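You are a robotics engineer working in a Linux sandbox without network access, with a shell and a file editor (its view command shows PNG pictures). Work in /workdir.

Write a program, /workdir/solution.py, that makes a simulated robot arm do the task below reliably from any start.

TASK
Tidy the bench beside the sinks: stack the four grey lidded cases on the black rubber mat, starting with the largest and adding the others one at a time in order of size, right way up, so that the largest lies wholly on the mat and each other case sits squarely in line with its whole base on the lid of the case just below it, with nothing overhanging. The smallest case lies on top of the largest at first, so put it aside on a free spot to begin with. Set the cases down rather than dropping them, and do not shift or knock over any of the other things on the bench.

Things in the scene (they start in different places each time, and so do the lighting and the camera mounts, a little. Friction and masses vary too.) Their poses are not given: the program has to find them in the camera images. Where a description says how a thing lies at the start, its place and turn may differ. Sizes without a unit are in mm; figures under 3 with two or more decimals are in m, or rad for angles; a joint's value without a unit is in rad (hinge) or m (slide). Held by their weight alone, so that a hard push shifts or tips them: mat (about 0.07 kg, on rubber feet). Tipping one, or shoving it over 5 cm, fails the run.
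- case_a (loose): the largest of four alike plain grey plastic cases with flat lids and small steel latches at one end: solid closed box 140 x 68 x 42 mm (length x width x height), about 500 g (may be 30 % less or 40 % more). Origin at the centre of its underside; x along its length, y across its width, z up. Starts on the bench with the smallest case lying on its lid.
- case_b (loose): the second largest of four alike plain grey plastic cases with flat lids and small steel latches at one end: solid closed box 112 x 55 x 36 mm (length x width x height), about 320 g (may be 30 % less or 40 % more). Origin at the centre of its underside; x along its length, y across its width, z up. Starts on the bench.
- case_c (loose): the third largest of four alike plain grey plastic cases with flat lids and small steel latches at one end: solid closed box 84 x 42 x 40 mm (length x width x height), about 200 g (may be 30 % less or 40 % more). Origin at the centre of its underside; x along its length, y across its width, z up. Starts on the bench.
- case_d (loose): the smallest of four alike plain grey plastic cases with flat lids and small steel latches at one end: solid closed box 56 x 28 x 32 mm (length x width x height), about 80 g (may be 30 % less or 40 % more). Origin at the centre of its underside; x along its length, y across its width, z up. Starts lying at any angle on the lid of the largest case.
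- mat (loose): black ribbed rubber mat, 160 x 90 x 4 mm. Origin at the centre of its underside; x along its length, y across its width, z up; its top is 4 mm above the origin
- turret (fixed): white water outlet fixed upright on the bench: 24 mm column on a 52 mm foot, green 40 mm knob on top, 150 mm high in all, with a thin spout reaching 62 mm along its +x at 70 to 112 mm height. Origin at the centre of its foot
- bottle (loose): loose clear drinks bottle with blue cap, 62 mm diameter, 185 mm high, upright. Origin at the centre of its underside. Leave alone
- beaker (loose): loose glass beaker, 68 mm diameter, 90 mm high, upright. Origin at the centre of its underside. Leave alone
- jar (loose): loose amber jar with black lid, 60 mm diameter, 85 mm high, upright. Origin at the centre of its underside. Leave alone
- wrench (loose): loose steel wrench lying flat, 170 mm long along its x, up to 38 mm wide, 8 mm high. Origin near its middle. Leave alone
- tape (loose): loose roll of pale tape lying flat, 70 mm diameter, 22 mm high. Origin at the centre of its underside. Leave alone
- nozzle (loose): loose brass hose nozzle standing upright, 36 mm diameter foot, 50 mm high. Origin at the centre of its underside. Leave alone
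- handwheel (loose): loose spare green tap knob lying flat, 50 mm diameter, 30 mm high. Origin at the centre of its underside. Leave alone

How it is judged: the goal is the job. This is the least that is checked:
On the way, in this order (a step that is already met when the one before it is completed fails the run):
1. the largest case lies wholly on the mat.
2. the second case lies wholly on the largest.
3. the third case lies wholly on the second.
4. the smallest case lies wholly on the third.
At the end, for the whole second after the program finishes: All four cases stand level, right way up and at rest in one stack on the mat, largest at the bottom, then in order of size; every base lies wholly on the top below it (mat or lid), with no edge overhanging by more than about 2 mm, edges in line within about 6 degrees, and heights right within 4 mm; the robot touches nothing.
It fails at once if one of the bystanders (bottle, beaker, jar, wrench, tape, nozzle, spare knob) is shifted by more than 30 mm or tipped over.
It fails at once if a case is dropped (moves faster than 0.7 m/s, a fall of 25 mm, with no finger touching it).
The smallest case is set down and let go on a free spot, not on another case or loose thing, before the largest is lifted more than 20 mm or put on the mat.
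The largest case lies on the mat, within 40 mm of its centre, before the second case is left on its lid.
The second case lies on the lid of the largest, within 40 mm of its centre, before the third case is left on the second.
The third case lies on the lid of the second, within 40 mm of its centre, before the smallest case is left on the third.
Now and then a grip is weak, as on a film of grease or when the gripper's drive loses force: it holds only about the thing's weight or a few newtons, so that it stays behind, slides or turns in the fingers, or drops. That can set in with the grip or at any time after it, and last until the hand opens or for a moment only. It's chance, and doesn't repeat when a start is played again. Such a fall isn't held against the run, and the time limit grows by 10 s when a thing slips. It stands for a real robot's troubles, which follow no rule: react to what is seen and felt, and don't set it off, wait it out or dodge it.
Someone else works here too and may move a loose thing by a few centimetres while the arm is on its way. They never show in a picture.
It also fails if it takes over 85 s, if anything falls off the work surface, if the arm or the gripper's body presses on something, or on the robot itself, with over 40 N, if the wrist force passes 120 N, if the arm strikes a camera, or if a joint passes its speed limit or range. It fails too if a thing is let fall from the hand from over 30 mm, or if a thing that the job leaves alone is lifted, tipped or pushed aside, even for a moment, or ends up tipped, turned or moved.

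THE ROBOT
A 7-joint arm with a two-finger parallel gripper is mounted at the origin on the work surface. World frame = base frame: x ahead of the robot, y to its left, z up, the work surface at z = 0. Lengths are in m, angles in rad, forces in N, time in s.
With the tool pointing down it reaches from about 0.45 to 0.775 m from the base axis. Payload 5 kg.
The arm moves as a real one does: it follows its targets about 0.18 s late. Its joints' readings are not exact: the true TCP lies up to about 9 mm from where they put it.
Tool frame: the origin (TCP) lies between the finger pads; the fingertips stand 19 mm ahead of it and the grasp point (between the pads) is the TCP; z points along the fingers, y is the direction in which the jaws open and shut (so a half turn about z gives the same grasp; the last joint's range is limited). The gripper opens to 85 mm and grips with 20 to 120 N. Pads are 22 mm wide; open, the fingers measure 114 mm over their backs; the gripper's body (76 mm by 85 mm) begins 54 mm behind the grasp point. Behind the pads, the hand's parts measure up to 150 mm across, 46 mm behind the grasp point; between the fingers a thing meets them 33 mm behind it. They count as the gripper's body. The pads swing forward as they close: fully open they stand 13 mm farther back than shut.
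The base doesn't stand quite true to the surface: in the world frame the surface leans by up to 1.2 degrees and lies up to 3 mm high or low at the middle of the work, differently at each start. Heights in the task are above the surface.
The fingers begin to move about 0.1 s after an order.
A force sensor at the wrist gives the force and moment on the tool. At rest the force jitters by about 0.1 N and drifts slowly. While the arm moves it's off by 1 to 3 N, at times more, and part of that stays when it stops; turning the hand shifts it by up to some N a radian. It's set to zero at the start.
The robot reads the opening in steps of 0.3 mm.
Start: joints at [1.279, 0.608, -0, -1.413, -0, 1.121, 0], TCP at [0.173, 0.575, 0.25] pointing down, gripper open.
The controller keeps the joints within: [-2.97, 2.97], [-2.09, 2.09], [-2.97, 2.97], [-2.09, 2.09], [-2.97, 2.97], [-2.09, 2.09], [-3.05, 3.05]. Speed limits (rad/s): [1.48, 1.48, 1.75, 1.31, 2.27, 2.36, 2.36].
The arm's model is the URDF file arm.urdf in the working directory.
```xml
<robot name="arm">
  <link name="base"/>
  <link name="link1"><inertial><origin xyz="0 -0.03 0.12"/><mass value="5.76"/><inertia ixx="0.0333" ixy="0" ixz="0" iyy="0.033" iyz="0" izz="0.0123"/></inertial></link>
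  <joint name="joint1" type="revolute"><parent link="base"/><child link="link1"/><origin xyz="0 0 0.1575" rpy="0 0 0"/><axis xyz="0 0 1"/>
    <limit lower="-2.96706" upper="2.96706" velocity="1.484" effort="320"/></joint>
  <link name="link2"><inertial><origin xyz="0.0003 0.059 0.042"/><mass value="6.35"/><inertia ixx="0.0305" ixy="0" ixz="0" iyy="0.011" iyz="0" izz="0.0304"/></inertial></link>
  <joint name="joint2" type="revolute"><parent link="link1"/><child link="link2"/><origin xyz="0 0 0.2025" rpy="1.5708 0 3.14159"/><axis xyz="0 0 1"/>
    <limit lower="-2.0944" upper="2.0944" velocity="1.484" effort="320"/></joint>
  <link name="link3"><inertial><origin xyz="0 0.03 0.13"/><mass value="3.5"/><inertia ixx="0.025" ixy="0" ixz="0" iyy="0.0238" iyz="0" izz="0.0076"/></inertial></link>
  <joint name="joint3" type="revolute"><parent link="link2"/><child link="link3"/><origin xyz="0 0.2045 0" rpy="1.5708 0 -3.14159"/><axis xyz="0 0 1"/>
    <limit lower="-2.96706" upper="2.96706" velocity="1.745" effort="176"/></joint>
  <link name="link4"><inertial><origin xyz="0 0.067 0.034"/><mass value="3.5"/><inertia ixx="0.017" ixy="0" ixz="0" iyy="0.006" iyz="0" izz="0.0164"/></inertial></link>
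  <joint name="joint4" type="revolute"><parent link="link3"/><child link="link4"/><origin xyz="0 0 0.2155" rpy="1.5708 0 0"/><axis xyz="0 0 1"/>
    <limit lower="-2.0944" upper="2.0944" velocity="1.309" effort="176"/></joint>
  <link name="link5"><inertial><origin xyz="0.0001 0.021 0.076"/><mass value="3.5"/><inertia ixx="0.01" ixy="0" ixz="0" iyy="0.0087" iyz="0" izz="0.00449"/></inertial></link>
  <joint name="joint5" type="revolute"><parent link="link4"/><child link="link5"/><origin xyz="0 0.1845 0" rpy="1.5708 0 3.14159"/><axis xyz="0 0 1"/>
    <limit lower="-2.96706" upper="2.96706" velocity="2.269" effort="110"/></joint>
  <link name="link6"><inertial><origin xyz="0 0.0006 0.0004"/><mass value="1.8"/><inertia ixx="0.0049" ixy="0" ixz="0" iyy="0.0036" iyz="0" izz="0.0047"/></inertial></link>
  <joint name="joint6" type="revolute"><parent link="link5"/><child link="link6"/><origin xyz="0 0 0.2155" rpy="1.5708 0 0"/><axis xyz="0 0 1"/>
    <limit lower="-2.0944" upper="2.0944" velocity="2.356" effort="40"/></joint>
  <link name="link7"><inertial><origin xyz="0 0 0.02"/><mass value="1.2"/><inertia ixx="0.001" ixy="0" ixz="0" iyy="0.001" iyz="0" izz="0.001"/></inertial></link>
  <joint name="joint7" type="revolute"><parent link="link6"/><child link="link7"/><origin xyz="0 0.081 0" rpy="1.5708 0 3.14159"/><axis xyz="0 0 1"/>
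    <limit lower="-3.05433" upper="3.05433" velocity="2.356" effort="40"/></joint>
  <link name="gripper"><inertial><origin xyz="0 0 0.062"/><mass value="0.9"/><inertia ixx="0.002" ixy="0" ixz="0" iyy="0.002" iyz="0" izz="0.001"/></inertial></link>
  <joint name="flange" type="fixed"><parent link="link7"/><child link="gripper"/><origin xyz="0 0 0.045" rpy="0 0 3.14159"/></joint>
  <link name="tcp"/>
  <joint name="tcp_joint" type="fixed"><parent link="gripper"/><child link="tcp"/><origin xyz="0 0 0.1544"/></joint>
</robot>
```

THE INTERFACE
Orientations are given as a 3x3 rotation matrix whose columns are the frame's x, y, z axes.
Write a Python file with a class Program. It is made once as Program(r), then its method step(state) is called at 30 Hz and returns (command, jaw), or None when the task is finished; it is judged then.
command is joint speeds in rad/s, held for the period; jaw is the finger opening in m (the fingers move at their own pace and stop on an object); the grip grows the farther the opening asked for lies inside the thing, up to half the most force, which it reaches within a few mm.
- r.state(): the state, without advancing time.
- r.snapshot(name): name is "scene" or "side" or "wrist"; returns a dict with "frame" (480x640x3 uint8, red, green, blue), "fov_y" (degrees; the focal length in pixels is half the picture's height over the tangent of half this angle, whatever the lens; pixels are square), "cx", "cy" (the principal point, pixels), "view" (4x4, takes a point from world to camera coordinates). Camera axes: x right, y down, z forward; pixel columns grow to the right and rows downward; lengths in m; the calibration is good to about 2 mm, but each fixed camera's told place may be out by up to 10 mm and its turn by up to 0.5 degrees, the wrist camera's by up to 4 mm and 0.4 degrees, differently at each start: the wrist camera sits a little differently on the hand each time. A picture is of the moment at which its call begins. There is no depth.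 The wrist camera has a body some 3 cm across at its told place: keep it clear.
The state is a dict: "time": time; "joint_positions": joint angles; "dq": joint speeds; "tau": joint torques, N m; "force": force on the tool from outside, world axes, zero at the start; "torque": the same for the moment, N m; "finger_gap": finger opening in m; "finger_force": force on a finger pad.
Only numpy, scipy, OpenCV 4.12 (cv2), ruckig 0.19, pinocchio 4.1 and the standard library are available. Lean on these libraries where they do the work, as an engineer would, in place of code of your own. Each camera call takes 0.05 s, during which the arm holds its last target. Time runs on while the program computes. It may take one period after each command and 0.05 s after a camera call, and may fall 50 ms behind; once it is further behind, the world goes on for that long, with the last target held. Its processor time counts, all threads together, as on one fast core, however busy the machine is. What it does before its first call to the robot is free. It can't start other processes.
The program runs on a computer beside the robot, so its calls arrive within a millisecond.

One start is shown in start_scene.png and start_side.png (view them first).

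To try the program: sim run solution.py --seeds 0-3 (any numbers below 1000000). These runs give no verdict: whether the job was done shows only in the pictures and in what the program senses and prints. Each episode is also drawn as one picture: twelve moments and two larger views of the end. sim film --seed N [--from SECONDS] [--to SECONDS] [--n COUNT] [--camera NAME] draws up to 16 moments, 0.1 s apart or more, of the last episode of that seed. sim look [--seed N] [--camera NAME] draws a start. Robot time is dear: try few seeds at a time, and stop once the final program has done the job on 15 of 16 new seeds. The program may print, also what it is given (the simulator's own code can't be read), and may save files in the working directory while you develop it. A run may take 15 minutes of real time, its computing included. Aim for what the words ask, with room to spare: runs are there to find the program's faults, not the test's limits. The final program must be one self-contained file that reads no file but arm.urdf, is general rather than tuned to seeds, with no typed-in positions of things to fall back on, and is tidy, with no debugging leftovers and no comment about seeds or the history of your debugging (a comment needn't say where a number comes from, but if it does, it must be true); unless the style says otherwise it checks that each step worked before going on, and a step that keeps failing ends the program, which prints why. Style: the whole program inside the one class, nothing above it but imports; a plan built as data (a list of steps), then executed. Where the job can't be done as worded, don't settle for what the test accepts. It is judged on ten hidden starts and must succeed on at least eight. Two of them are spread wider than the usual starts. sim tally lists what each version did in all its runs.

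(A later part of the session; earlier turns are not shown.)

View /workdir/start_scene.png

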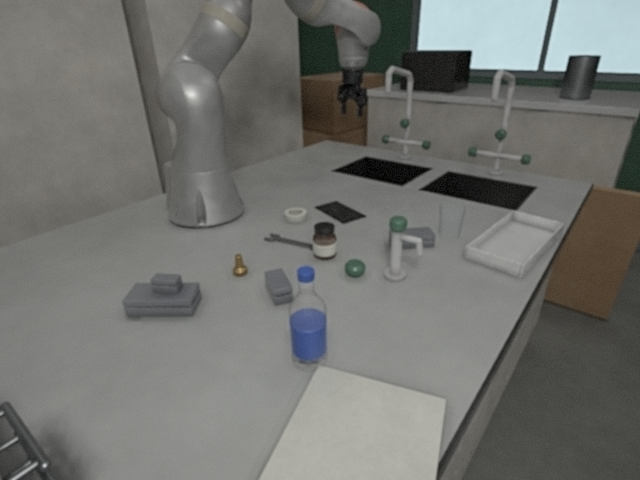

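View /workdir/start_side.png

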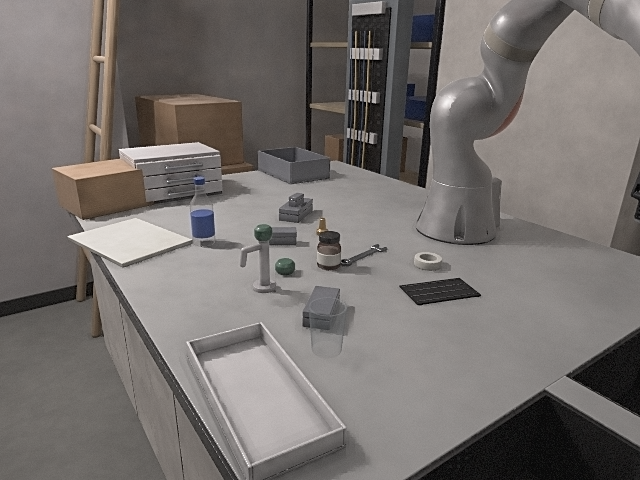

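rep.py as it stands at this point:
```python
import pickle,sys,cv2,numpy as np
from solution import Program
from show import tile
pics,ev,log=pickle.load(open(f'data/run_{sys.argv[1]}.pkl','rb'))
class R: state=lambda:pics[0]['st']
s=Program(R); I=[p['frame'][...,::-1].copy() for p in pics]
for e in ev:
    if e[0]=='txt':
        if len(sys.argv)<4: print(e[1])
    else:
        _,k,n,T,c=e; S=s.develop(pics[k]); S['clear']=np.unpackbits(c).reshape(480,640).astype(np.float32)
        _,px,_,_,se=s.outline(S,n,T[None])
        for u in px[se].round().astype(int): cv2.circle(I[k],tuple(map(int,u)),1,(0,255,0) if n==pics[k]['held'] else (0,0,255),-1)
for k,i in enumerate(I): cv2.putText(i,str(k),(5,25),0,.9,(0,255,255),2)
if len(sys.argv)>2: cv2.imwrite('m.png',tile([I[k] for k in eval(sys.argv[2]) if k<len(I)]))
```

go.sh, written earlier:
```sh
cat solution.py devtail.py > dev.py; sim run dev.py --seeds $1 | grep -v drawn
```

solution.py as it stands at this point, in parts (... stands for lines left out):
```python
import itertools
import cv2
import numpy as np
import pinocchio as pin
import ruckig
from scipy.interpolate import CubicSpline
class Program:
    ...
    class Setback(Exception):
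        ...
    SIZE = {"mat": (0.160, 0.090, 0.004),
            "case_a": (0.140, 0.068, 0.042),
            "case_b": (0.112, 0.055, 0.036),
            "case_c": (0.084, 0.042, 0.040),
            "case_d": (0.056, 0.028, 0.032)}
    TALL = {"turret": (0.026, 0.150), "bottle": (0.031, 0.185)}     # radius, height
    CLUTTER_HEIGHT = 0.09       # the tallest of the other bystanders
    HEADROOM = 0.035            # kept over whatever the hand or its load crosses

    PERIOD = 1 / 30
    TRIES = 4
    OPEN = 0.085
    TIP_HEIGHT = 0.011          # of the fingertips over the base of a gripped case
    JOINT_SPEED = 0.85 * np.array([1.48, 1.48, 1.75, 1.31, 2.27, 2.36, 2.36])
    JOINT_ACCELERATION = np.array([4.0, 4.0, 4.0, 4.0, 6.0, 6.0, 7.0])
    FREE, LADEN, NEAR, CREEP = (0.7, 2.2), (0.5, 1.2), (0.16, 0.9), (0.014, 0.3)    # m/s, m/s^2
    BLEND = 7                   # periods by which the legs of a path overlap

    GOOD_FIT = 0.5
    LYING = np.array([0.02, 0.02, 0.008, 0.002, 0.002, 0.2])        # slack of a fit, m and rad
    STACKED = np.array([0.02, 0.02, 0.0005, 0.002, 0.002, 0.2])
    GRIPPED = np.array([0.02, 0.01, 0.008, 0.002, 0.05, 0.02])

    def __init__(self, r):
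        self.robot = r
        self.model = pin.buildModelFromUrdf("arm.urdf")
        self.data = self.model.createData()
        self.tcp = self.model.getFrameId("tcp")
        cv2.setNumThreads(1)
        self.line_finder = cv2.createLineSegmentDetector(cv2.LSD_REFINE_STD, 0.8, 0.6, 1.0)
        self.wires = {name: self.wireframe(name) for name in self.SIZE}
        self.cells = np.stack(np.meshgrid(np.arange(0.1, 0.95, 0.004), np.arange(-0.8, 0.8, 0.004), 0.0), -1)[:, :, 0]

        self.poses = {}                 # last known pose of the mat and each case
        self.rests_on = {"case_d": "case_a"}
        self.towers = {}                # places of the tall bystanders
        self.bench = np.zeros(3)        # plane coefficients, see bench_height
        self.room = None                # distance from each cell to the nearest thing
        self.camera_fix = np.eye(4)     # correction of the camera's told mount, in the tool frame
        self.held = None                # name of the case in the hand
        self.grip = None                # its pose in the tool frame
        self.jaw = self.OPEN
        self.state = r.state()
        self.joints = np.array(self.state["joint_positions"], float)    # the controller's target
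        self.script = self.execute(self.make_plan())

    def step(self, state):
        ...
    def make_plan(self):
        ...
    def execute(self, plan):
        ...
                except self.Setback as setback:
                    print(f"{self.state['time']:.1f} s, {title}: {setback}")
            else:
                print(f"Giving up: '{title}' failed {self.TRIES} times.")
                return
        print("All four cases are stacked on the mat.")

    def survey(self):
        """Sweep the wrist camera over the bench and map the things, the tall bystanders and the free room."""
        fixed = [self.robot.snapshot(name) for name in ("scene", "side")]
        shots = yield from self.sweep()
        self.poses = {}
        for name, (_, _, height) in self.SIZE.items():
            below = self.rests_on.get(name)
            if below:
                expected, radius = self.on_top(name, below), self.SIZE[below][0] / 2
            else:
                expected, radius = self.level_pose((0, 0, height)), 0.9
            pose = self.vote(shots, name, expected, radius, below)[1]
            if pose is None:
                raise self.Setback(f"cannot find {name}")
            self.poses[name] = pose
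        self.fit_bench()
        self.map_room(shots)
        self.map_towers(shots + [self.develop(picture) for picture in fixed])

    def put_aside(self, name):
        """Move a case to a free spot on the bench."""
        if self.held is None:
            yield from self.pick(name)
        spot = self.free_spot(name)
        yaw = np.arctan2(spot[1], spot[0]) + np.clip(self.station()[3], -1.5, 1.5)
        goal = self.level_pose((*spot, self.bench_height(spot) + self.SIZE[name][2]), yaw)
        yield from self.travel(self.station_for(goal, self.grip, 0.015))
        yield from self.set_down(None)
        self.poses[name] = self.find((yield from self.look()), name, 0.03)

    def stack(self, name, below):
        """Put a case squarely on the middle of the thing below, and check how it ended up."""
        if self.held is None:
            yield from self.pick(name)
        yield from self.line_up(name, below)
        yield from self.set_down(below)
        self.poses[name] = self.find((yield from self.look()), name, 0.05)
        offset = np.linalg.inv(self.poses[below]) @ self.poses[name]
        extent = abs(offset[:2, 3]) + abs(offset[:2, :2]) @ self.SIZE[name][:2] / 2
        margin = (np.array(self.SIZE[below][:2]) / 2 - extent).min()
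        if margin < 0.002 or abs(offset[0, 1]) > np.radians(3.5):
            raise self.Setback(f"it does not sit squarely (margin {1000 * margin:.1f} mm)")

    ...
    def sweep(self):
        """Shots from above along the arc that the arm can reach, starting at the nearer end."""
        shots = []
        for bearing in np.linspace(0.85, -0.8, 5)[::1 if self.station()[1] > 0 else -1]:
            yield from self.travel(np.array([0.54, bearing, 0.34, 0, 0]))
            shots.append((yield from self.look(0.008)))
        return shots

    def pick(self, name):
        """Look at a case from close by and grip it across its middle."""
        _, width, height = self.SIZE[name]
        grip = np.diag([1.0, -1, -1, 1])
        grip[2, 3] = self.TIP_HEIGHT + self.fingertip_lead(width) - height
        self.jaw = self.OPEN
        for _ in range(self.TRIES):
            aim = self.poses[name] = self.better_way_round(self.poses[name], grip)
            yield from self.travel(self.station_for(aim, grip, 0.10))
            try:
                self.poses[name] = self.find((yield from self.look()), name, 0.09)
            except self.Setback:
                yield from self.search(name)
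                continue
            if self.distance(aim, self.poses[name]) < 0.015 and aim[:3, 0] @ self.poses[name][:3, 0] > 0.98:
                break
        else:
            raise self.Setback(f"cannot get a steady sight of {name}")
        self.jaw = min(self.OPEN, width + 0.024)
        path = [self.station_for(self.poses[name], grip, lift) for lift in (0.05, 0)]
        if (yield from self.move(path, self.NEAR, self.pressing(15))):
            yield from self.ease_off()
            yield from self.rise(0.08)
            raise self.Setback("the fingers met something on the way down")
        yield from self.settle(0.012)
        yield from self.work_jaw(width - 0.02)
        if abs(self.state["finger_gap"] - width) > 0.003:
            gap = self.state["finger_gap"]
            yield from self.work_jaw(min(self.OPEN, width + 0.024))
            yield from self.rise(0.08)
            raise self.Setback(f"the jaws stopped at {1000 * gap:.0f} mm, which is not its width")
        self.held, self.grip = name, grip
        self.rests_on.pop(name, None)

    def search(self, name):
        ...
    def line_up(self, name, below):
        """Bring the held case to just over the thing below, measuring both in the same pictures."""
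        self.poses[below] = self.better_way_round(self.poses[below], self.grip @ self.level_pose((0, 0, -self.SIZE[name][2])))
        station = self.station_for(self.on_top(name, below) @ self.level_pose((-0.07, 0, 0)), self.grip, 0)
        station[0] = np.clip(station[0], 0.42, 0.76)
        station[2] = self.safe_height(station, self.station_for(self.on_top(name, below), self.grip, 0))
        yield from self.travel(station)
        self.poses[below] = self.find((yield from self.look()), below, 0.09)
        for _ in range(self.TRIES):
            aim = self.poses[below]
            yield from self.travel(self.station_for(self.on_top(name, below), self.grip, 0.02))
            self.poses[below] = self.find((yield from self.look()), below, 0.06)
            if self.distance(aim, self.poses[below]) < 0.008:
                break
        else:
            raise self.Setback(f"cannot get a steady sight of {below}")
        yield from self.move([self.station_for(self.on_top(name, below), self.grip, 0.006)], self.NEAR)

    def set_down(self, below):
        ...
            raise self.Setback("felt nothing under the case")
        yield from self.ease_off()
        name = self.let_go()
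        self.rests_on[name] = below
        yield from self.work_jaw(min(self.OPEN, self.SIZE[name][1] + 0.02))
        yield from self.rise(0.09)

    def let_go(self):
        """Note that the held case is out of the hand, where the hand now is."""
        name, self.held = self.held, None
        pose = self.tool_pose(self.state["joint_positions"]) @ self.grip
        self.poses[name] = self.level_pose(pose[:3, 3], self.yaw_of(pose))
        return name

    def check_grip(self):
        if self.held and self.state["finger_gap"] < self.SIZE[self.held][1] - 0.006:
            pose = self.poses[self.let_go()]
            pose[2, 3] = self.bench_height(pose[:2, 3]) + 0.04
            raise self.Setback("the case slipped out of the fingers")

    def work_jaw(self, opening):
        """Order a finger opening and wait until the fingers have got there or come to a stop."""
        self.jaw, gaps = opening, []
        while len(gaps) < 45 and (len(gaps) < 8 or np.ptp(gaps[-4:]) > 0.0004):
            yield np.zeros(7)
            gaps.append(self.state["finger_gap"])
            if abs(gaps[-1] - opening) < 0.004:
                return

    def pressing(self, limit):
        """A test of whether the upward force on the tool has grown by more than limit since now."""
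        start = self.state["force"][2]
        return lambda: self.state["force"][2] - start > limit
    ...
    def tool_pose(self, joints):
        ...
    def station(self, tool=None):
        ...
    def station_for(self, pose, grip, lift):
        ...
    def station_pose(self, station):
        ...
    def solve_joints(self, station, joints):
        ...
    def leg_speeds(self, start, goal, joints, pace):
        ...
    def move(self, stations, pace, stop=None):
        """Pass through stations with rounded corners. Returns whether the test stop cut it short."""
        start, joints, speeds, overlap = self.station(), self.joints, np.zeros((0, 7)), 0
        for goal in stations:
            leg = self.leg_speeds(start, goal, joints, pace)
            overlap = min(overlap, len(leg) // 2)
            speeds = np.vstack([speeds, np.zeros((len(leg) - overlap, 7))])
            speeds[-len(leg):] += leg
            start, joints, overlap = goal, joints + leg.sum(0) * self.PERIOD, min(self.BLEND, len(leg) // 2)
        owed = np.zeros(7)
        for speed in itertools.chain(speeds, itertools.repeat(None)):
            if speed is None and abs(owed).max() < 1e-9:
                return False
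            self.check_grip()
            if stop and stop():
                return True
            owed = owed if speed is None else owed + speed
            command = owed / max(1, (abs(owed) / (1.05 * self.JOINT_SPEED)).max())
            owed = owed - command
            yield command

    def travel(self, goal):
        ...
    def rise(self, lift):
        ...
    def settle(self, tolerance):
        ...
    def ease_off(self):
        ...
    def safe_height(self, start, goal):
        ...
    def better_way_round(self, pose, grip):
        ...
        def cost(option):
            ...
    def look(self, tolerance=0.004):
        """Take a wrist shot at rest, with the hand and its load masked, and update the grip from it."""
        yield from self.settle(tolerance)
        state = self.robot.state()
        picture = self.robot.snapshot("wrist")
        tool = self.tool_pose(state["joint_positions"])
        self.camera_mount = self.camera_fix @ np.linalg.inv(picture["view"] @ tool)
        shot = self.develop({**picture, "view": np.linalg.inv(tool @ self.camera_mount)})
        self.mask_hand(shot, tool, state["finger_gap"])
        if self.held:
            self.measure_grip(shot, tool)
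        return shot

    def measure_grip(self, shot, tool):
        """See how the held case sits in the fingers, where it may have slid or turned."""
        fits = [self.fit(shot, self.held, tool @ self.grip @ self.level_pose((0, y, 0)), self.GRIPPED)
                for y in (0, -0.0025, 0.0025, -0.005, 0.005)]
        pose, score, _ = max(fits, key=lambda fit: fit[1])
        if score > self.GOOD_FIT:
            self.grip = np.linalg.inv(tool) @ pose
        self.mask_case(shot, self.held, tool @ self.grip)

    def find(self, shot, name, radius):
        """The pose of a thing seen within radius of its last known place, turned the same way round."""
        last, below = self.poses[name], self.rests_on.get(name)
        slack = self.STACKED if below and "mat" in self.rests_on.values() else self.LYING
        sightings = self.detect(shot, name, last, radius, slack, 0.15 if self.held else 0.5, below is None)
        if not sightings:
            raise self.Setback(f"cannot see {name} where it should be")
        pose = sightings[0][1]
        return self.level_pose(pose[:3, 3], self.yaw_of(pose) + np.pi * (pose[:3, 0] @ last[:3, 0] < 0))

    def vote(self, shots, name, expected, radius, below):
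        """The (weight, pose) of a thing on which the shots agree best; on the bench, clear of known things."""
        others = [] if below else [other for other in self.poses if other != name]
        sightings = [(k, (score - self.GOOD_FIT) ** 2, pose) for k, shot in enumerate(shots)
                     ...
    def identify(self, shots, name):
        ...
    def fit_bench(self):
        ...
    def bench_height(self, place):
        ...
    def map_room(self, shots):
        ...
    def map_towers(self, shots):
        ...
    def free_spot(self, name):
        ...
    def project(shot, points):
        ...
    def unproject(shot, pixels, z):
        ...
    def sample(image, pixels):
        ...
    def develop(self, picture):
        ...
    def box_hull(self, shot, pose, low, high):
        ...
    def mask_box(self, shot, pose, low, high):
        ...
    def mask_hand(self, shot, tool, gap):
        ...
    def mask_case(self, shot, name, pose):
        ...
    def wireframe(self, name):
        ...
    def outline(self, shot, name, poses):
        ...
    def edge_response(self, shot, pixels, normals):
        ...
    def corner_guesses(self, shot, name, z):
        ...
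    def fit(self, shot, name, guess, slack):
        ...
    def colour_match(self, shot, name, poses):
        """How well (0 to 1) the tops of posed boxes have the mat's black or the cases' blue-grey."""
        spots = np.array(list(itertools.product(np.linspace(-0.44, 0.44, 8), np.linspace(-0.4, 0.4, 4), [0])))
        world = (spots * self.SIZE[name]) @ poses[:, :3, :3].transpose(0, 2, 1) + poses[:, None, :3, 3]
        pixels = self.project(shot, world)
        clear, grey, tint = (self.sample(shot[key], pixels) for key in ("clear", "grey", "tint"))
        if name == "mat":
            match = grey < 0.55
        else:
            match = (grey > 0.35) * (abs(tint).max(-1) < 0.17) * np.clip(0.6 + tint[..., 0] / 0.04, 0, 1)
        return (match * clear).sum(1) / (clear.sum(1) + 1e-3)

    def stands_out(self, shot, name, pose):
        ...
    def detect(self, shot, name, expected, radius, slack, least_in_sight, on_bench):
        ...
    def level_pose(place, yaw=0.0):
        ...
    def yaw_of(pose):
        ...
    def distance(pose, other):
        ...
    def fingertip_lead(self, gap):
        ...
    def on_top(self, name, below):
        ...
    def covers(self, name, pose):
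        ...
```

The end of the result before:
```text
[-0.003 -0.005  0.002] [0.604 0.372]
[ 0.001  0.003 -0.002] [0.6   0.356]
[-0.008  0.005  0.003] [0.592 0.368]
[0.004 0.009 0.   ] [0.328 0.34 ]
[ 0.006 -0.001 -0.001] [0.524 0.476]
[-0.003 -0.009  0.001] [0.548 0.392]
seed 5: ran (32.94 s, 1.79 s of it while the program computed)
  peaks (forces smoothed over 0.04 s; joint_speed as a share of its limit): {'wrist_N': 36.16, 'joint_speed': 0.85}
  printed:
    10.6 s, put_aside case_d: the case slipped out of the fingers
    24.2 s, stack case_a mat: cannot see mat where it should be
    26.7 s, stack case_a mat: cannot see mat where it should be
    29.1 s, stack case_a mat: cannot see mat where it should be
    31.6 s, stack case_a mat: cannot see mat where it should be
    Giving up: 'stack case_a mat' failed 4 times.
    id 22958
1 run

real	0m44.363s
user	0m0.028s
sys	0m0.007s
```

```bash
cd /workdir; python3 rep.py 22958 "range(7,16)"; cat > lg.py <<'E'
import pickle,sys,numpy as np
from solution import Program
pics,ev,log=pickle.load(open(f'data/run_{sys.argv[1]}.pkl','rb'))
class R: state=lambda:pics[0]['st']
s=Program(R); np.set_printoptions(precision=1,suppress=True,linewidth=200)
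for st,q,j,h in log:
    if float(sys.argv[2])<=st['time']<=float(sys.argv[3]): print(f"{st['time']:.2f}",s.tool_pose(st['joint_positions'])[:3,3]*1e3,f"zc {s.tool_pose(q)[2,3]*1e3:.1f} jaw {j*1e3:.0f} gap {st['finger_gap']*1e3:.1f} ff {st['finger_force']:.1f}",st['force'])
E
python3 lg.py 22958 9.3 10.8; echo; python3 lg.py 22958 16.5 18.3
```

View /workdir/m.png

```text
4.9 #6 {'mat': array([557.5, 208.3,   7.2]), 'case_a': array([349. , 397.7,  45.8]), 'case_b': array([484.2, -34. ,  33.3]), 'case_c': array([ 535.7, -260.2,   35.1]), 'case_d': array([358. , 388.9,  76.1])} {'turret': array([704., 100.]), 'bottle': array([704., 344.])}
8.6 #7 find case_d 0.74 vis 1.00 [354.  386.3  73.7] d [-3.5 -3.3 -2.4] -0.4
10.6 #7 letgo case_d [354.6 386.6 126.7] bench 3.2
11.0 #8 MISS case_d
12.8 #10 find case_d 0.70 vis 1.00 [350.7 375.8  73.1] d [-1.6 -0.1 -2.8] -1.0
17.7 #10 letgo case_d [544.2 376.1  32.3] bench 3.2
18.6 #11 find case_d 0.84 vis 1.00 [542.5 376.   29.6] d [-1.6 -0.5 -2.7] 0.7
19.9 #12 find case_a 0.87 vis 1.00 [346.6 393.6  47.3] d [-0.9 -4.7  1.6] 0.0
23.0 #13    grip 0.84 [  0.    1.6 -20.5] [0.  1.2 0.3] gap 67.4 F 68
23.0 #13 find mat 0.90 vis 0.52 [557.5 206.    9. ] d [ 0.1 -2.3  1.7] -0.3
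24.2 #14    grip 0.85 [  0.7   1.6 -21.1] [0.  2.  0.3] gap 67.4 F 68
24.2 #14 MISS mat
25.4 #15    grip 0.85 [  0.6   1.6 -21.4] [-0.   2.   0.2] gap 67.4 F 68
25.4 #15 find mat 0.89 vis 0.49 [557.5 206.2   9.6] d [0.  0.1 0.6] -0.1
26.7 #16    grip 0.84 [  0.7   1.5 -21.2] [0.  2.2 0.3] gap 67.4 F 68
26.7 #16 MISS mat
27.9 #17    grip 0.84 [  0.6   1.5 -21.5] [-0.   2.1  0.2] gap 67.4 F 68
27.9 #17 find mat 0.89 vis 0.48 [557.4 206.2   9.8] d [-0.1 -0.   0.2] 0.0
29.1 #18    grip 0.85 [  0.8   1.6 -21.4] [0.  2.3 0.3] gap 67.4 F 68
29.1 #18 MISS mat
30.4 #19    grip 0.85 [  0.6   1.6 -21.3] [-0.   2.   0.2] gap 67.4 F 68
30.4 #19 find mat 0.89 vis 0.48 [557.4 206.2   9.8] d [ 0.  0. -0.] 0.0
31.6 #20    grip 0.86 [  0.8   1.6 -21.3] [0.  2.3 0.3] gap 67.4 F 68
31.6 #20 MISS mat
9.32 [354.6 386.7 117.4] zc 90.6 jaw 52 gap 51.9 ff 0.0 [1.3 1.  1.1]
9.36 [354.5 386.8 112.3] zc 85.3 jaw 52 gap 51.9 ff 0.0 [1.  0.7 0.9]
9.39 [354.4 386.6 107. ] zc 80.4 jaw 52 gap 51.9 ff 0.0 [ 0.4 -0.1 -0.7]
9.43 [354.3 386.6 101.7] zc 76.4 jaw 52 gap 51.9 ff 0.0 [-0.5  0.5 -0.6]
9.46 [354.3 386.5  96.5] zc 73.5 jaw 52 gap 51.9 ff 0.0 [ 0.1  0.6 -0.7]
9.49 [354.2 386.5  91.6] zc 71.5 jaw 52 gap 51.9 ff 0.0 [ 0.4 -0.7 -0.4]
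9.53 [354.2 386.5  87. ] zc 70.5 jaw 52 gap 51.9 ff 0.0 [ 0.3 -0.6 -1.5]
9.56 [354.1 386.4  83.1] zc 70.3 jaw 52 gap 51.9 ff 0.0 [ 0.8 -0.4 -0.9]
9.59 [354.  386.3  79.7] zc 70.3 jaw 52 gap 51.9 ff 0.0 [-0.3 -0.7 -0.3]
9.62 [354.  386.3  77.1] zc 70.3 jaw 52 gap 51.9 ff 0.0 [ 0.8 -0.1 -0.9]
9.66 [353.9 386.3  75.1] zc 70.3 jaw 52 gap 51.9 ff 0.0 [ 0.5 -0.7 -0.2]
9.69 [353.9 386.2  73.7] zc 70.3 jaw 8 gap 51.9 ff 0.0 [ 0.7 -0.3 -0.3]
9.72 [354.  386.2  72.7] zc 70.3 jaw 8 gap 51.9 ff 0.0 [ 1.2  0.  -0.6]
9.76 [354.  386.3  71.9] zc 70.3 jaw 8 gap 51.9 ff 0.0 [ 0.7 -0.2  0.1]
9.79 [353.9 386.2  71.5] zc 70.3 jaw 8 gap 48.5 ff 0.0 [ 0.8 -0.5 -0.3]
9.82 [354.  386.3  71.1] zc 70.3 jaw 8 gap 43.6 ff 0.0 [ 0.2 -0.1 -0.1]
9.86 [354.  386.2  70.9] zc 70.3 jaw 8 gap 38.7 ff 0.0 [ 0.6 -0.1  0. ]
9.89 [354.  386.3  70.7] zc 70.3 jaw 8 gap 33.9 ff 0.0 [0.3 0.  0.2]
9.93 [354.  386.3  70.6] zc 70.3 jaw 8 gap 28.7 ff 0.5 [0.7 0.5 0.6]
9.96 [354.1 386.5  70.7] zc 70.3 jaw 8 gap 27.1 ff 58.4 [-1.2 -1.8 18. ]
9.99 [354.1 386.5  70.8] zc 70.3 jaw 8 gap 27.1 ff 58.2 [-1.5 -2.3 16. ]
10.03 [354.1 386.4  70.7] zc 70.3 jaw 8 gap 27.1 ff 58.3 [-2.  -2.5 17.3]
10.06 [354.1 386.4  70.7] zc 70.3 jaw 8 gap 27.1 ff 58.4 [-1.9 -2.9 17.7]
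10.09 [354.1 386.4  70.7] zc 70.5 jaw 8 gap 27.1 ff 58.5 [-2.1 -2.7 18.3]
10.12 [354.1 386.4  70.7] zc 71.5 jaw 8 gap 27.1 ff 58.5 [-2.1 -2.9 18. ]
10.16 [354.1 386.4  70.8] zc 73.8 jaw 8 gap 27.1 ff 58.3 [-1.5 -2.2 13.9]
10.19 [354.  386.4  70.9] zc 77.5 jaw 8 gap 27.1 ff 58.8 [0.7 0.4 0.2]
10.22 [354.  386.3  71.4] zc 82.5 jaw 8 gap 27.1 ff 59.6 [ 0.8 -0.1 -2.6]
10.26 [353.9 386.2  72.5] zc 88.8 jaw 8 gap 27.1 ff 59.6 [ 0.3 -1.  -3. ]
10.29 [353.9 386.1  74.5] zc 96.5 jaw 8 gap 27.8 ff 25.8 [-0.3 -0.5 -3.6]
10.32 [353.9 386.1  77.5] zc 105.4 jaw 8 gap 27.8 ff 11.9 [ 0.3  0.2 -2.4]
10.36 [353.9 386.2  81.6] zc 115.1 jaw 8 gap 27.8 ff 10.1 [-0.3 -0.1 -3. ]
10.39 [353.9 386.2  86.9] zc 124.7 jaw 8 gap 27.8 ff 9.4 [ 0.  -0.6 -3. ]
10.43 [353.9 386.3  93.1] zc 133.2 jaw 8 gap 27.8 ff 8.5 [ 0.2  0.9 -2.6]
10.46 [354.  386.3 100.3] zc 140.5 jaw 8 gap 27.8 ff 7.0 [-0.1  0.8 -2.2]
10.49 [354.1 386.4 108. ] zc 146.4 jaw 8 gap 27.8 ff 5.1 [ 0.1  0.4 -1. ]
10.53 [354.3 386.5 115.8] zc 150.9 jaw 8 gap 27.1 ff 0.0 [-0.7 -0.2  1.1]
10.56 [354.6 386.6 123.3] zc 154.2 jaw 8 gap 22.0 ff 0.0 [-1.1 -0.4  1.5]
10.59 [355.1 386.8 130.2] zc 154.0 jaw 85 gap 16.5 ff 0.0 [-0.8 -0.4  1.7]
10.62 [356.1 386.9 136.3] zc 152.2 jaw 85 gap 11.0 ff 0.0 [0.6 0.4 1.3]
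10.66 [357.3 387.1 141.2] zc 148.6 jaw 85 gap 8.2 ff 0.0 [0.8 0.3 2.2]
10.69 [358.1 387.1 144.6] zc 144.5 jaw 85 gap 11.9 ff 0.0 [0.6 0.1 2.6]
10.72 [358.4 387.2 146.4] zc 141.2 jaw 85 gap 16.8 ff 0.0 [ 1.9 -0.2  2.8]
10.76 [358.2 387.2 146.7] zc 139.9 jaw 85 gap 21.7 ff 0.0 [1.4 0.  2.3]
10.79 [357.7 387.1 145.9] zc 139.8 jaw 85 gap 26.5 ff 0.0 [ 1.1 -0.2  0.7]

16.51 [544.  375.9  44.6] zc 42.3 jaw 8 gap 27.1 ff 58.8 [ 0.8 -0.3 -0.6]
16.54 [544.  376.   44.2] zc 41.8 jaw 8 gap 27.1 ff 58.8 [ 0.8 -0.4 -0.8]
16.57 [544.  376.   43.7] zc 41.4 jaw 8 gap 27.1 ff 58.8 [ 1.  -0.1 -1.4]
16.61 [544.  376.   43.2] zc 40.9 jaw 8 gap 27.1 ff 58.8 [ 0.8 -0.4 -0.9]
16.64 [544.  376.   42.8] zc 40.4 jaw 8 gap 27.1 ff 58.8 [ 0.4  0.  -0.2]
16.68 [543.9 376.   42.3] zc 40.0 jaw 8 gap 27.1 ff 58.8 [ 0.4 -0.2 -0.8]
16.71 [544.  376.   41.9] zc 39.5 jaw 8 gap 27.1 ff 58.8 [ 0.7  0.  -0.5]
16.74 [544.  376.   41.4] zc 39.0 jaw 8 gap 27.1 ff 58.8 [ 0.5 -0.  -0.5]
16.77 [544. 376.  41.] zc 38.6 jaw 8 gap 27.1 ff 58.8 [-0.1 -0.3 -0.5]
16.81 [544.  376.   40.4] zc 38.1 jaw 8 gap 27.1 ff 58.8 [-0.3 -0.7 -0.1]
16.84 [544. 376.  40.] zc 37.7 jaw 8 gap 27.1 ff 58.8 [ 0.  -0.3 -0.4]
16.88 [544.  376.   39.5] zc 37.2 jaw 8 gap 27.1 ff 58.8 [ 0.1 -0.3 -0.5]
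16.91 [544.  375.9  39.1] zc 36.7 jaw 8 gap 27.1 ff 58.8 [ 0.2 -0.3 -0.6]
16.94 [544.  376.   38.6] zc 36.3 jaw 8 gap 27.1 ff 58.8 [ 0.1 -0.  -0.5]
16.98 [544.  376.   38.1] zc 35.8 jaw 8 gap 27.1 ff 58.8 [ 0.6 -0.3 -0.2]
17.01 [544.  376.   37.7] zc 35.3 jaw 8 gap 27.1 ff 58.8 [0.7 0.1 0.1]
17.04 [544.  376.   37.2] zc 34.9 jaw 8 gap 27.1 ff 58.8 [ 0.3 -0.3 -0.4]
17.07 [544.  375.9  36.7] zc 34.4 jaw 8 gap 27.1 ff 58.8 [ 0.5 -0.4 -0.7]
17.11 [544.  375.9  36.3] zc 33.9 jaw 8 gap 27.1 ff 58.8 [ 0.3 -0.3 -0.7]
17.14 [544.  375.9  35.8] zc 33.5 jaw 8 gap 27.1 ff 58.8 [ 0.5 -0.8 -0.3]
17.18 [544.  376.   35.3] zc 33.0 jaw 8 gap 27.1 ff 58.8 [ 0.8 -0.4 -0.7]
17.21 [544.  376.   34.9] zc 32.5 jaw 8 gap 27.1 ff 58.8 [ 0.6 -0.2 -1. ]
17.24 [544.  375.9  34.4] zc 32.1 jaw 8 gap 27.1 ff 58.8 [ 0.7 -0.1 -0.8]
17.27 [544. 376.  34.] zc 31.6 jaw 8 gap 27.1 ff 58.8 [ 0.7 -0.2 -0.3]
17.31 [544.  376.   33.5] zc 31.1 jaw 8 gap 27.1 ff 58.8 [ 0.5 -0.5 -0.3]
17.34 [544. 376.  33.] zc 30.7 jaw 8 gap 27.1 ff 58.8 [ 0.4 -0.2 -0.3]
17.38 [544.  376.   32.6] zc 30.2 jaw 8 gap 27.1 ff 58.8 [ 0.4 -0.2 -0.3]
17.41 [544.  376.   32.1] zc 29.7 jaw 8 gap 27.1 ff 58.8 [ 0.4 -0.1 -0.6]
17.44 [544.  376.   31.6] zc 29.3 jaw 8 gap 27.1 ff 58.8 [ 0.1 -0.1 -0.4]
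17.48 [544.  376.   31.1] zc 28.8 jaw 8 gap 27.1 ff 58.8 [ 0.4 -0.2 -1. ]
17.51 [544.  375.9  30.7] zc 28.3 jaw 8 gap 27.1 ff 58.8 [ 0.5 -0.5 -0.8]
17.54 [544.  375.9  30.2] zc 27.9 jaw 8 gap 27.1 ff 58.8 [ 0.3 -0.3 -0.9]
17.57 [544.  375.9  29.7] zc 27.4 jaw 8 gap 27.1 ff 58.8 [ 0.1 -0.6 -0.7]
17.61 [544.  376.   29.3] zc 27.0 jaw 8 gap 27.1 ff 58.8 [ 0.1 -0.2 -1. ]
17.64 [544.  375.9  28.9] zc 26.5 jaw 8 gap 27.1 ff 61.6 [-3.9 -3.4 20.9]
17.68 [544.2 376.1  28.9] zc 28.9 jaw 8 gap 27.1 ff 62.8 [-5.7 -4.9 30. ]
17.71 [544.3 376.1  28.8] zc 28.9 jaw 48 gap 27.1 ff 63.4 [-6.  -4.8 33.8]
17.74 [544.3 376.2  29. ] zc 28.9 jaw 48 gap 27.1 ff 62.4 [-4.3 -3.6 24.9]
17.77 [544.3 376.3  29. ] zc 28.9 jaw 48 gap 27.1 ff 61.4 [-3.1 -2.4 18.8]
17.81 [544.2 376.2  28.8] zc 28.9 jaw 48 gap 30.8 ff 0.0 [ 0.4 -0.  -0.8]
17.84 [544.2 376.   28.7] zc 28.9 jaw 48 gap 35.7 ff 0.0 [ 0.1 -0.4 -0.6]
17.88 [544.1 375.9  28.7] zc 28.9 jaw 48 gap 40.6 ff 0.0 [ 0.3 -0.5 -0.3]
17.91 [544.1 375.9  28.7] zc 28.9 jaw 48 gap 45.4 ff 0.0 [ 0.4 -0.4 -0.1]
17.94 [544.  376.   28.8] zc 29.2 jaw 48 gap 47.9 ff 0.0 [ 0.3 -0.3 -0.3]
17.98 [544.1 375.9  28.8] zc 31.1 jaw 48 gap 47.9 ff 0.0 [ 0.5 -0.4 -0.2]
18.01 [544.  375.9  29. ] zc 35.3 jaw 48 gap 47.9 ff 0.0 [ 0.5 -0.2 -0.6]
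18.04 [544.  375.9  29.4] zc 42.1 jaw 48 gap 47.9 ff 0.0 [ 0.7 -0.  -1. ]
18.07 [543.9 375.9  30.5] zc 51.2 jaw 48 gap 47.9 ff 0.0 [ 0.8 -0.6 -2.4]
18.11 [543.9 375.8  32.8] zc 62.7 jaw 48 gap 47.9 ff 0.0 [ 1.   0.1 -2.7]
18.14 [543.8 375.7  36.5] zc 75.7 jaw 48 gap 47.9 ff 0.0 [ 0.3 -0.6 -2.7]
18.18 [543.8 375.8  42. ] zc 88.4 jaw 48 gap 47.9 ff 0.0 [-0.   0.1 -2.2]
18.21 [543.8 375.8  49.2] zc 99.3 jaw 48 gap 47.9 ff 0.0 [-0.9 -0.9 -2.5]
18.24 [544.  375.9  57.9] zc 107.8 jaw 48 gap 47.9 ff 0.0 [-0.9  0.2 -1.8]
18.27 [544.1 376.   67.5] zc 113.9 jaw 48 gap 47.9 ff 0.0 [-0.9  0.4 -0.5]
```

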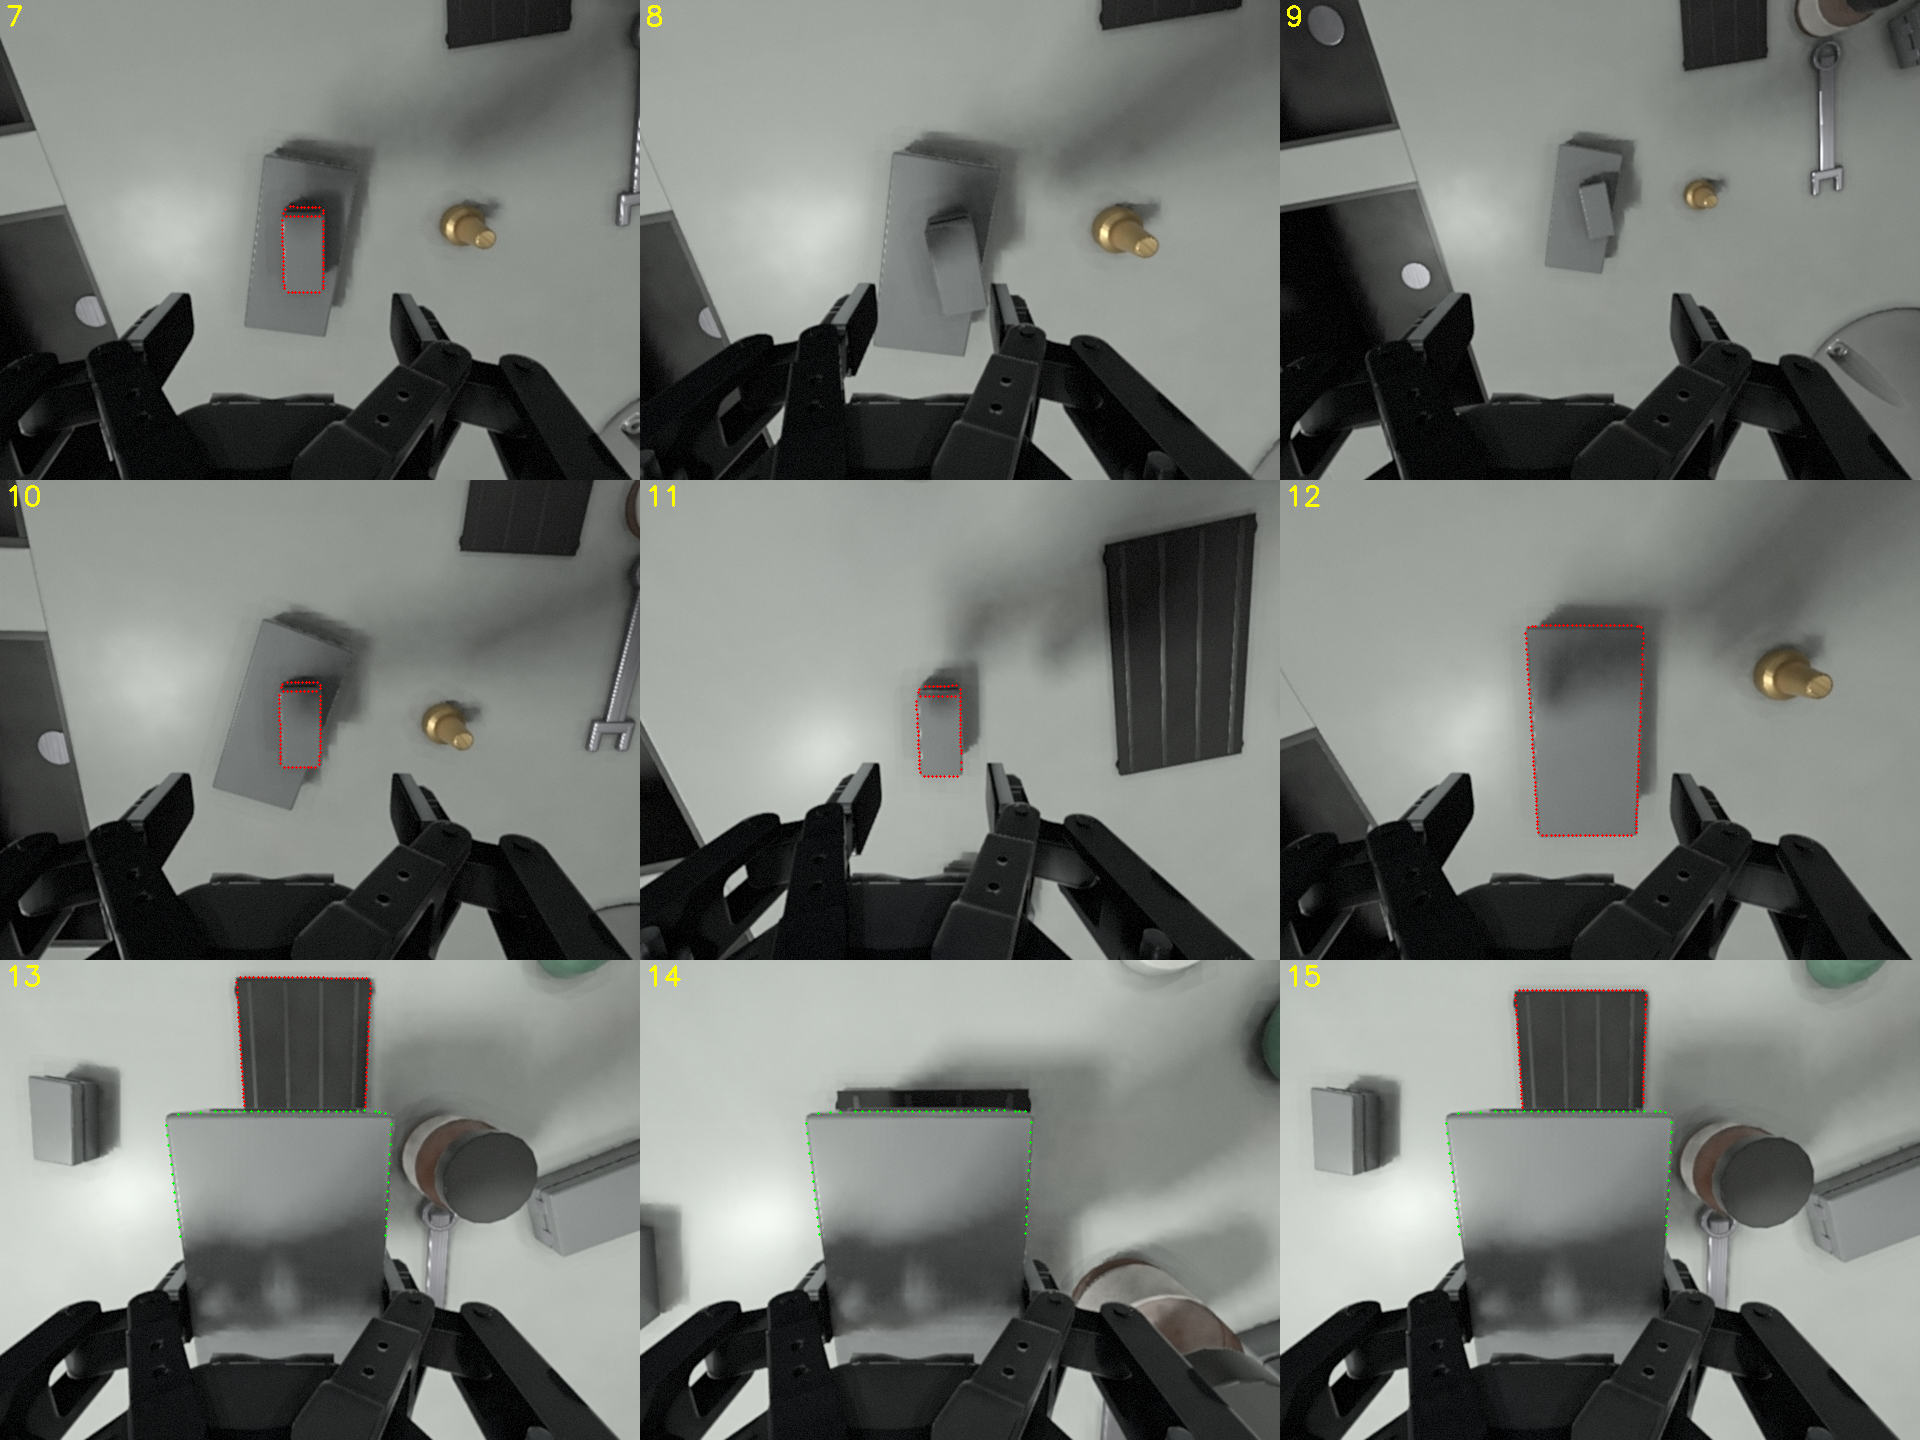

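```bash
cd /workdir; cat > ed.py <<'E'
import re
class Ed:
    def __enter__(s): s.t=open('solution.py').read(); return s
    def __exit__(s,e,*a):
        if e is None: open('solution.py','w').write(s.t)
    def rep(s,a,b):
        assert s.t.count(a)==1,(s.t.count(a),a); s.t=s.t.replace(a,b)
    def meth(s,n,b):
        i=s.t.index(f'    def {n}('); m=re.search(r'\n    (def |@|# ---)',s.t[i+5:]); j=i+5+m.start()+1 if m else len(s.t)
        s.t=s.t[:i]+(b.strip('\n')+'\n'+'\n'*bool(m) if b else '')+s.t[j:]
E
python3 - <<'E'
from ed import Ed
with Ed() as e:
    e.rep('''        self.camera_fix = np.eye(4)     # correction of the camera's told mount, in the tool frame
''','''        self.camera_mount = None        # told pose of the wrist camera in the tool frame
        self.jaw_middle = 0.0           # where that camera sees the middle of the jaws, along tool y
''')
    e.rep('self.camera_fix @ np.linalg','np.linalg')
    e.rep('''        self.jaw = self.OPEN
        self.state''','''        self.weak = False               # whether this grip has been felt to weaken
        self.jaw = self.OPEN
        self.state''')
    e.rep('TRIES = 4','TRIES = 6')
    e.rep('(0.014, 0.3)','(0.009, 0.3)')
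    e.rep('''        grip[2, 3] = self.TIP_HEIGHT + self.fingertip_lead(width) - height''','''        grip[1:3, 3] = self.jaw_middle, self.TIP_HEIGHT + self.fingertip_lead(width) - height''')
    e.rep('work_jaw(width - 0.02)','work_jaw(width - 0.01)')
    e.rep('''        self.held, self.grip = name, grip
        self.rests_on.pop(name, None)
''','''        self.held, self.grip, self.weak = name, grip, False
''')
    e.t=e.t.replace('''        if self.held is None:
            yield from self.pick(name)
''','''        yield from self.take(name)
''')
    e.rep('''    def pick(self''','''    def take(self, name):
        """Get a case in hand. One whose grip weakened over the place it came from is put back and gripped anew."""
        if self.held and self.weak:
            yield from self.ease_off()
            if self.distance(self.load_pose(), self.poses[name]) < 0.01:
                yield from self.lower(self.poses[name], 0.004)
                yield from self.release(self.rests_on.get(name))
        if self.held is None:
            yield from self.pick(name)

    def pick(self''')
    e.rep('''        yield from self.travel(self.station_for(goal, self.grip, 0.015))
        yield from self.set_down(None)
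''','''        yield from self.travel(self.station_for(goal, self.grip, 0.03))
        yield from self.look()
        yield from self.lower(goal, 0.009)
        yield from self.release(None)
''')
    e.rep('''        yield from self.set_down(below)
''','''        yield from self.lower(self.on_top(name, below), 0.005)
        yield from self.release(below)
''')
    e.rep('''        yield from self.move([self.station_for(self.on_top(name, below), self.grip, 0.006)], self.NEAR)
''','')
    e.meth('set_down','''
    def lower(self, goal, doubt):
        """Lower the held case until it is felt to rest on something, creeping from doubt above its goal."""
        yield from self.settle(0.004)
        above, beyond = (self.station_for(goal, self.grip, lift) for lift in (doubt, -0.02))
        if not (yield from self.move([above], self.SLOW, self.pressing(7))):
            yield from self.settle(0.004)
            if not (yield from self.move([beyond], self.CREEP, self.pressing(4))):
                raise self.Setback("felt nothing under the case")
        yield from self.ease_off()

    def release(self, below):
        name, self.poses[self.held], self.rests_on[self.held] = self.held, self.load_pose(), below
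        self.held = None
        yield from self.work_jaw(min(self.OPEN, self.SIZE[name][1] + 0.02))
        yield from self.rise(0.09)
''')
    e.meth('let_go','''
    def load_pose(self):
        """Where the held case is now."""
        pose = self.tool_pose(self.state["joint_positions"]) @ self.grip
        return self.level_pose(pose[:3, 3], self.yaw_of(pose))
''')
    e.meth('check_grip','''
    def check_grip(self):
        """Break off what is going on when the grip weakens or the case is gone."""
        name = self.held
        if name and self.state["finger_gap"] < self.SIZE[name][1] - 0.004:
            pose, self.held = self.load_pose(), None
            if self.distance(pose, self.poses[name]) > 0.02:
                pose[2, 3] = self.bench_height(pose[:2, 3]) + self.SIZE[name][2]
                self.poses[name], self.rests_on[name] = pose, None
            raise self.Setback("the case slipped out of the fingers")
        if name and not self.weak and self.state["finger_force"] < 30:
            self.weak = True
            raise self.Setback("the grip has gone weak")
''')
    e.rep('''    FREE, LADEN, NEAR, CREEP = (0.7, 2.2), (0.5, 1.2), (0.16, 0.9), (0.009, 0.3)    # m/s, m/s^2
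''','''    FREE, LADEN = (0.7, 2.2), (0.4, 0.9)                            # paces, m/s and m/s^2
    NEAR, SLOW, CREEP = (0.16, 0.9), (0.04, 0.4), (0.009, 0.3)
''')
    e.meth('measure_grip','''
    def measure_grip(self, shot, tool):
        """See how the held case sits in the fingers: as it was gripped, or else slid down and turned."""
        def best_fit(shifts, slack):
            starts = (tool @ pin.exp6(np.array(shift, float)).homogeneous @ self.grip for shift in shifts)
            return max((self.fit(shot, self.held, start, slack)[:2] for start in starts), key=lambda fit: fit[1])

        pose, score = best_fit([(0, y, 0, 0, 0, 0) for y in np.linspace(-0.005, 0.005, 5)], self.GRIPPED)
        if score < 0.65 or self.weak:
            shifts = itertools.product((-0.008, 0, 0.008), [0], (0, 0.007, 0.014), [0], np.linspace(-0.36, 0.36, 7), [0])
            slid, slid_score = best_fit(shifts, self.SLID)
            if slid_score > score + 0.08:
                pose, score = slid, slid_score
        if score > self.GOOD_FIT:
            self.grip = np.linalg.inv(tool) @ pose
            self.jaw_middle = self.grip[1, 3]
        self.mask_case(shot, self.held, tool @ self.grip)
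''')
    e.rep('''    GRIPPED = np.array([0.02, 0.01, 0.008, 0.002, 0.05, 0.02])
''','''    GRIPPED = np.array([0.02, 0.01, 0.008, 0.0005, 0.0005, 0.01])
    SLID = np.array([0.02, 0.002, 0.01, 0.0005, 0.1, 0.005])
''')
    e.rep('np.linspace(-0.44, 0.44, 8)','np.linspace(-0.47, 0.47, 10)')
    e.rep('grey > 0.35','grey > 0.25')
    e.rep('return (match * clear).sum(1) / (clear.sum(1) + 1e-3)','return ((match * clear).sum(1) + 0.1) / (clear.sum(1) + 0.1)')
t=open('devtail.py').read()
a=t.index('    def let_go'); b=t.index('    def survey')
open('devtail.py','w').write(t[:a]+'''    def release(s, below):
        p = s.load_pose(); s.say('release', s.held, p[:3, 3]*1e3, f"z err {(p[2,3]-s.SIZE[s.held][2]-(s.poses[below][2,3] if below else s.bench_height(p[:2,3])))*1e3:.1f} Fz {s.state['force'][2]:.0f}")
        yield from super().release(below)
    def stack(s, n, b):
        yield from super().stack(n, b); d = np.linalg.inv(s.poses[b]) @ s.poses[n]; print(f"  {s.state['time']:.1f}", n, d[:3,3]*1e3, f'{np.degrees(s.yaw_of(d)):.1f}')
'''+t[b:])
E
sh go.sh 5-6
```

```text
seed 5: stopped at 85.00 s: out of time (85.0 s, 2.36 s of it while the program computed)
  peaks (forces smoothed over 0.04 s; joint_speed as a share of its limit): {'wrist_N': 36.12, 'joint_speed': 0.85}
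  printed:
      25.3 case_a [ 1.9 -0.3 40.2] 0.2
      33.7 case_b [ 1.6  0.8 36.5] 1.2
      45.9 case_c [ 1.5  1.2 41.3] -0.4
    59.0 s, stack case_d case_c: cannot get a steady sight of case_c
    66.0 s, stack case_d case_c: felt nothing under the case
    73.1 s, stack case_d case_c: felt nothing under the case
    79.5 s, stack case_d case_c: felt nothing under the case
    id 22958
seed 6: stopped at 85.00 s: out of time (85.0 s, 1.92 s of it while the program computed)
  peaks (forces smoothed over 0.04 s; joint_speed as a share of its limit): {'wrist_N': 32.35, 'joint_speed': 0.85}
  printed:
      24.1 case_a [ 2.4 -0.1 40.2] -0.1
    33.3 s, stack case_b case_a: it does not sit squarely (margin -1.8 mm)
      40.4 case_b [ 3.4  1.9 40.5] 0.1
    50.5 s, stack case_c case_b: it does not sit squarely (margin 1.6 mm)
      58.2 case_c [10.7  0.3 50.6] 1.0
    70.7 s, stack case_d case_c: felt nothing under the case
    77.9 s, stack case_d case_c: felt nothing under the case
    id 64632
2 run
```

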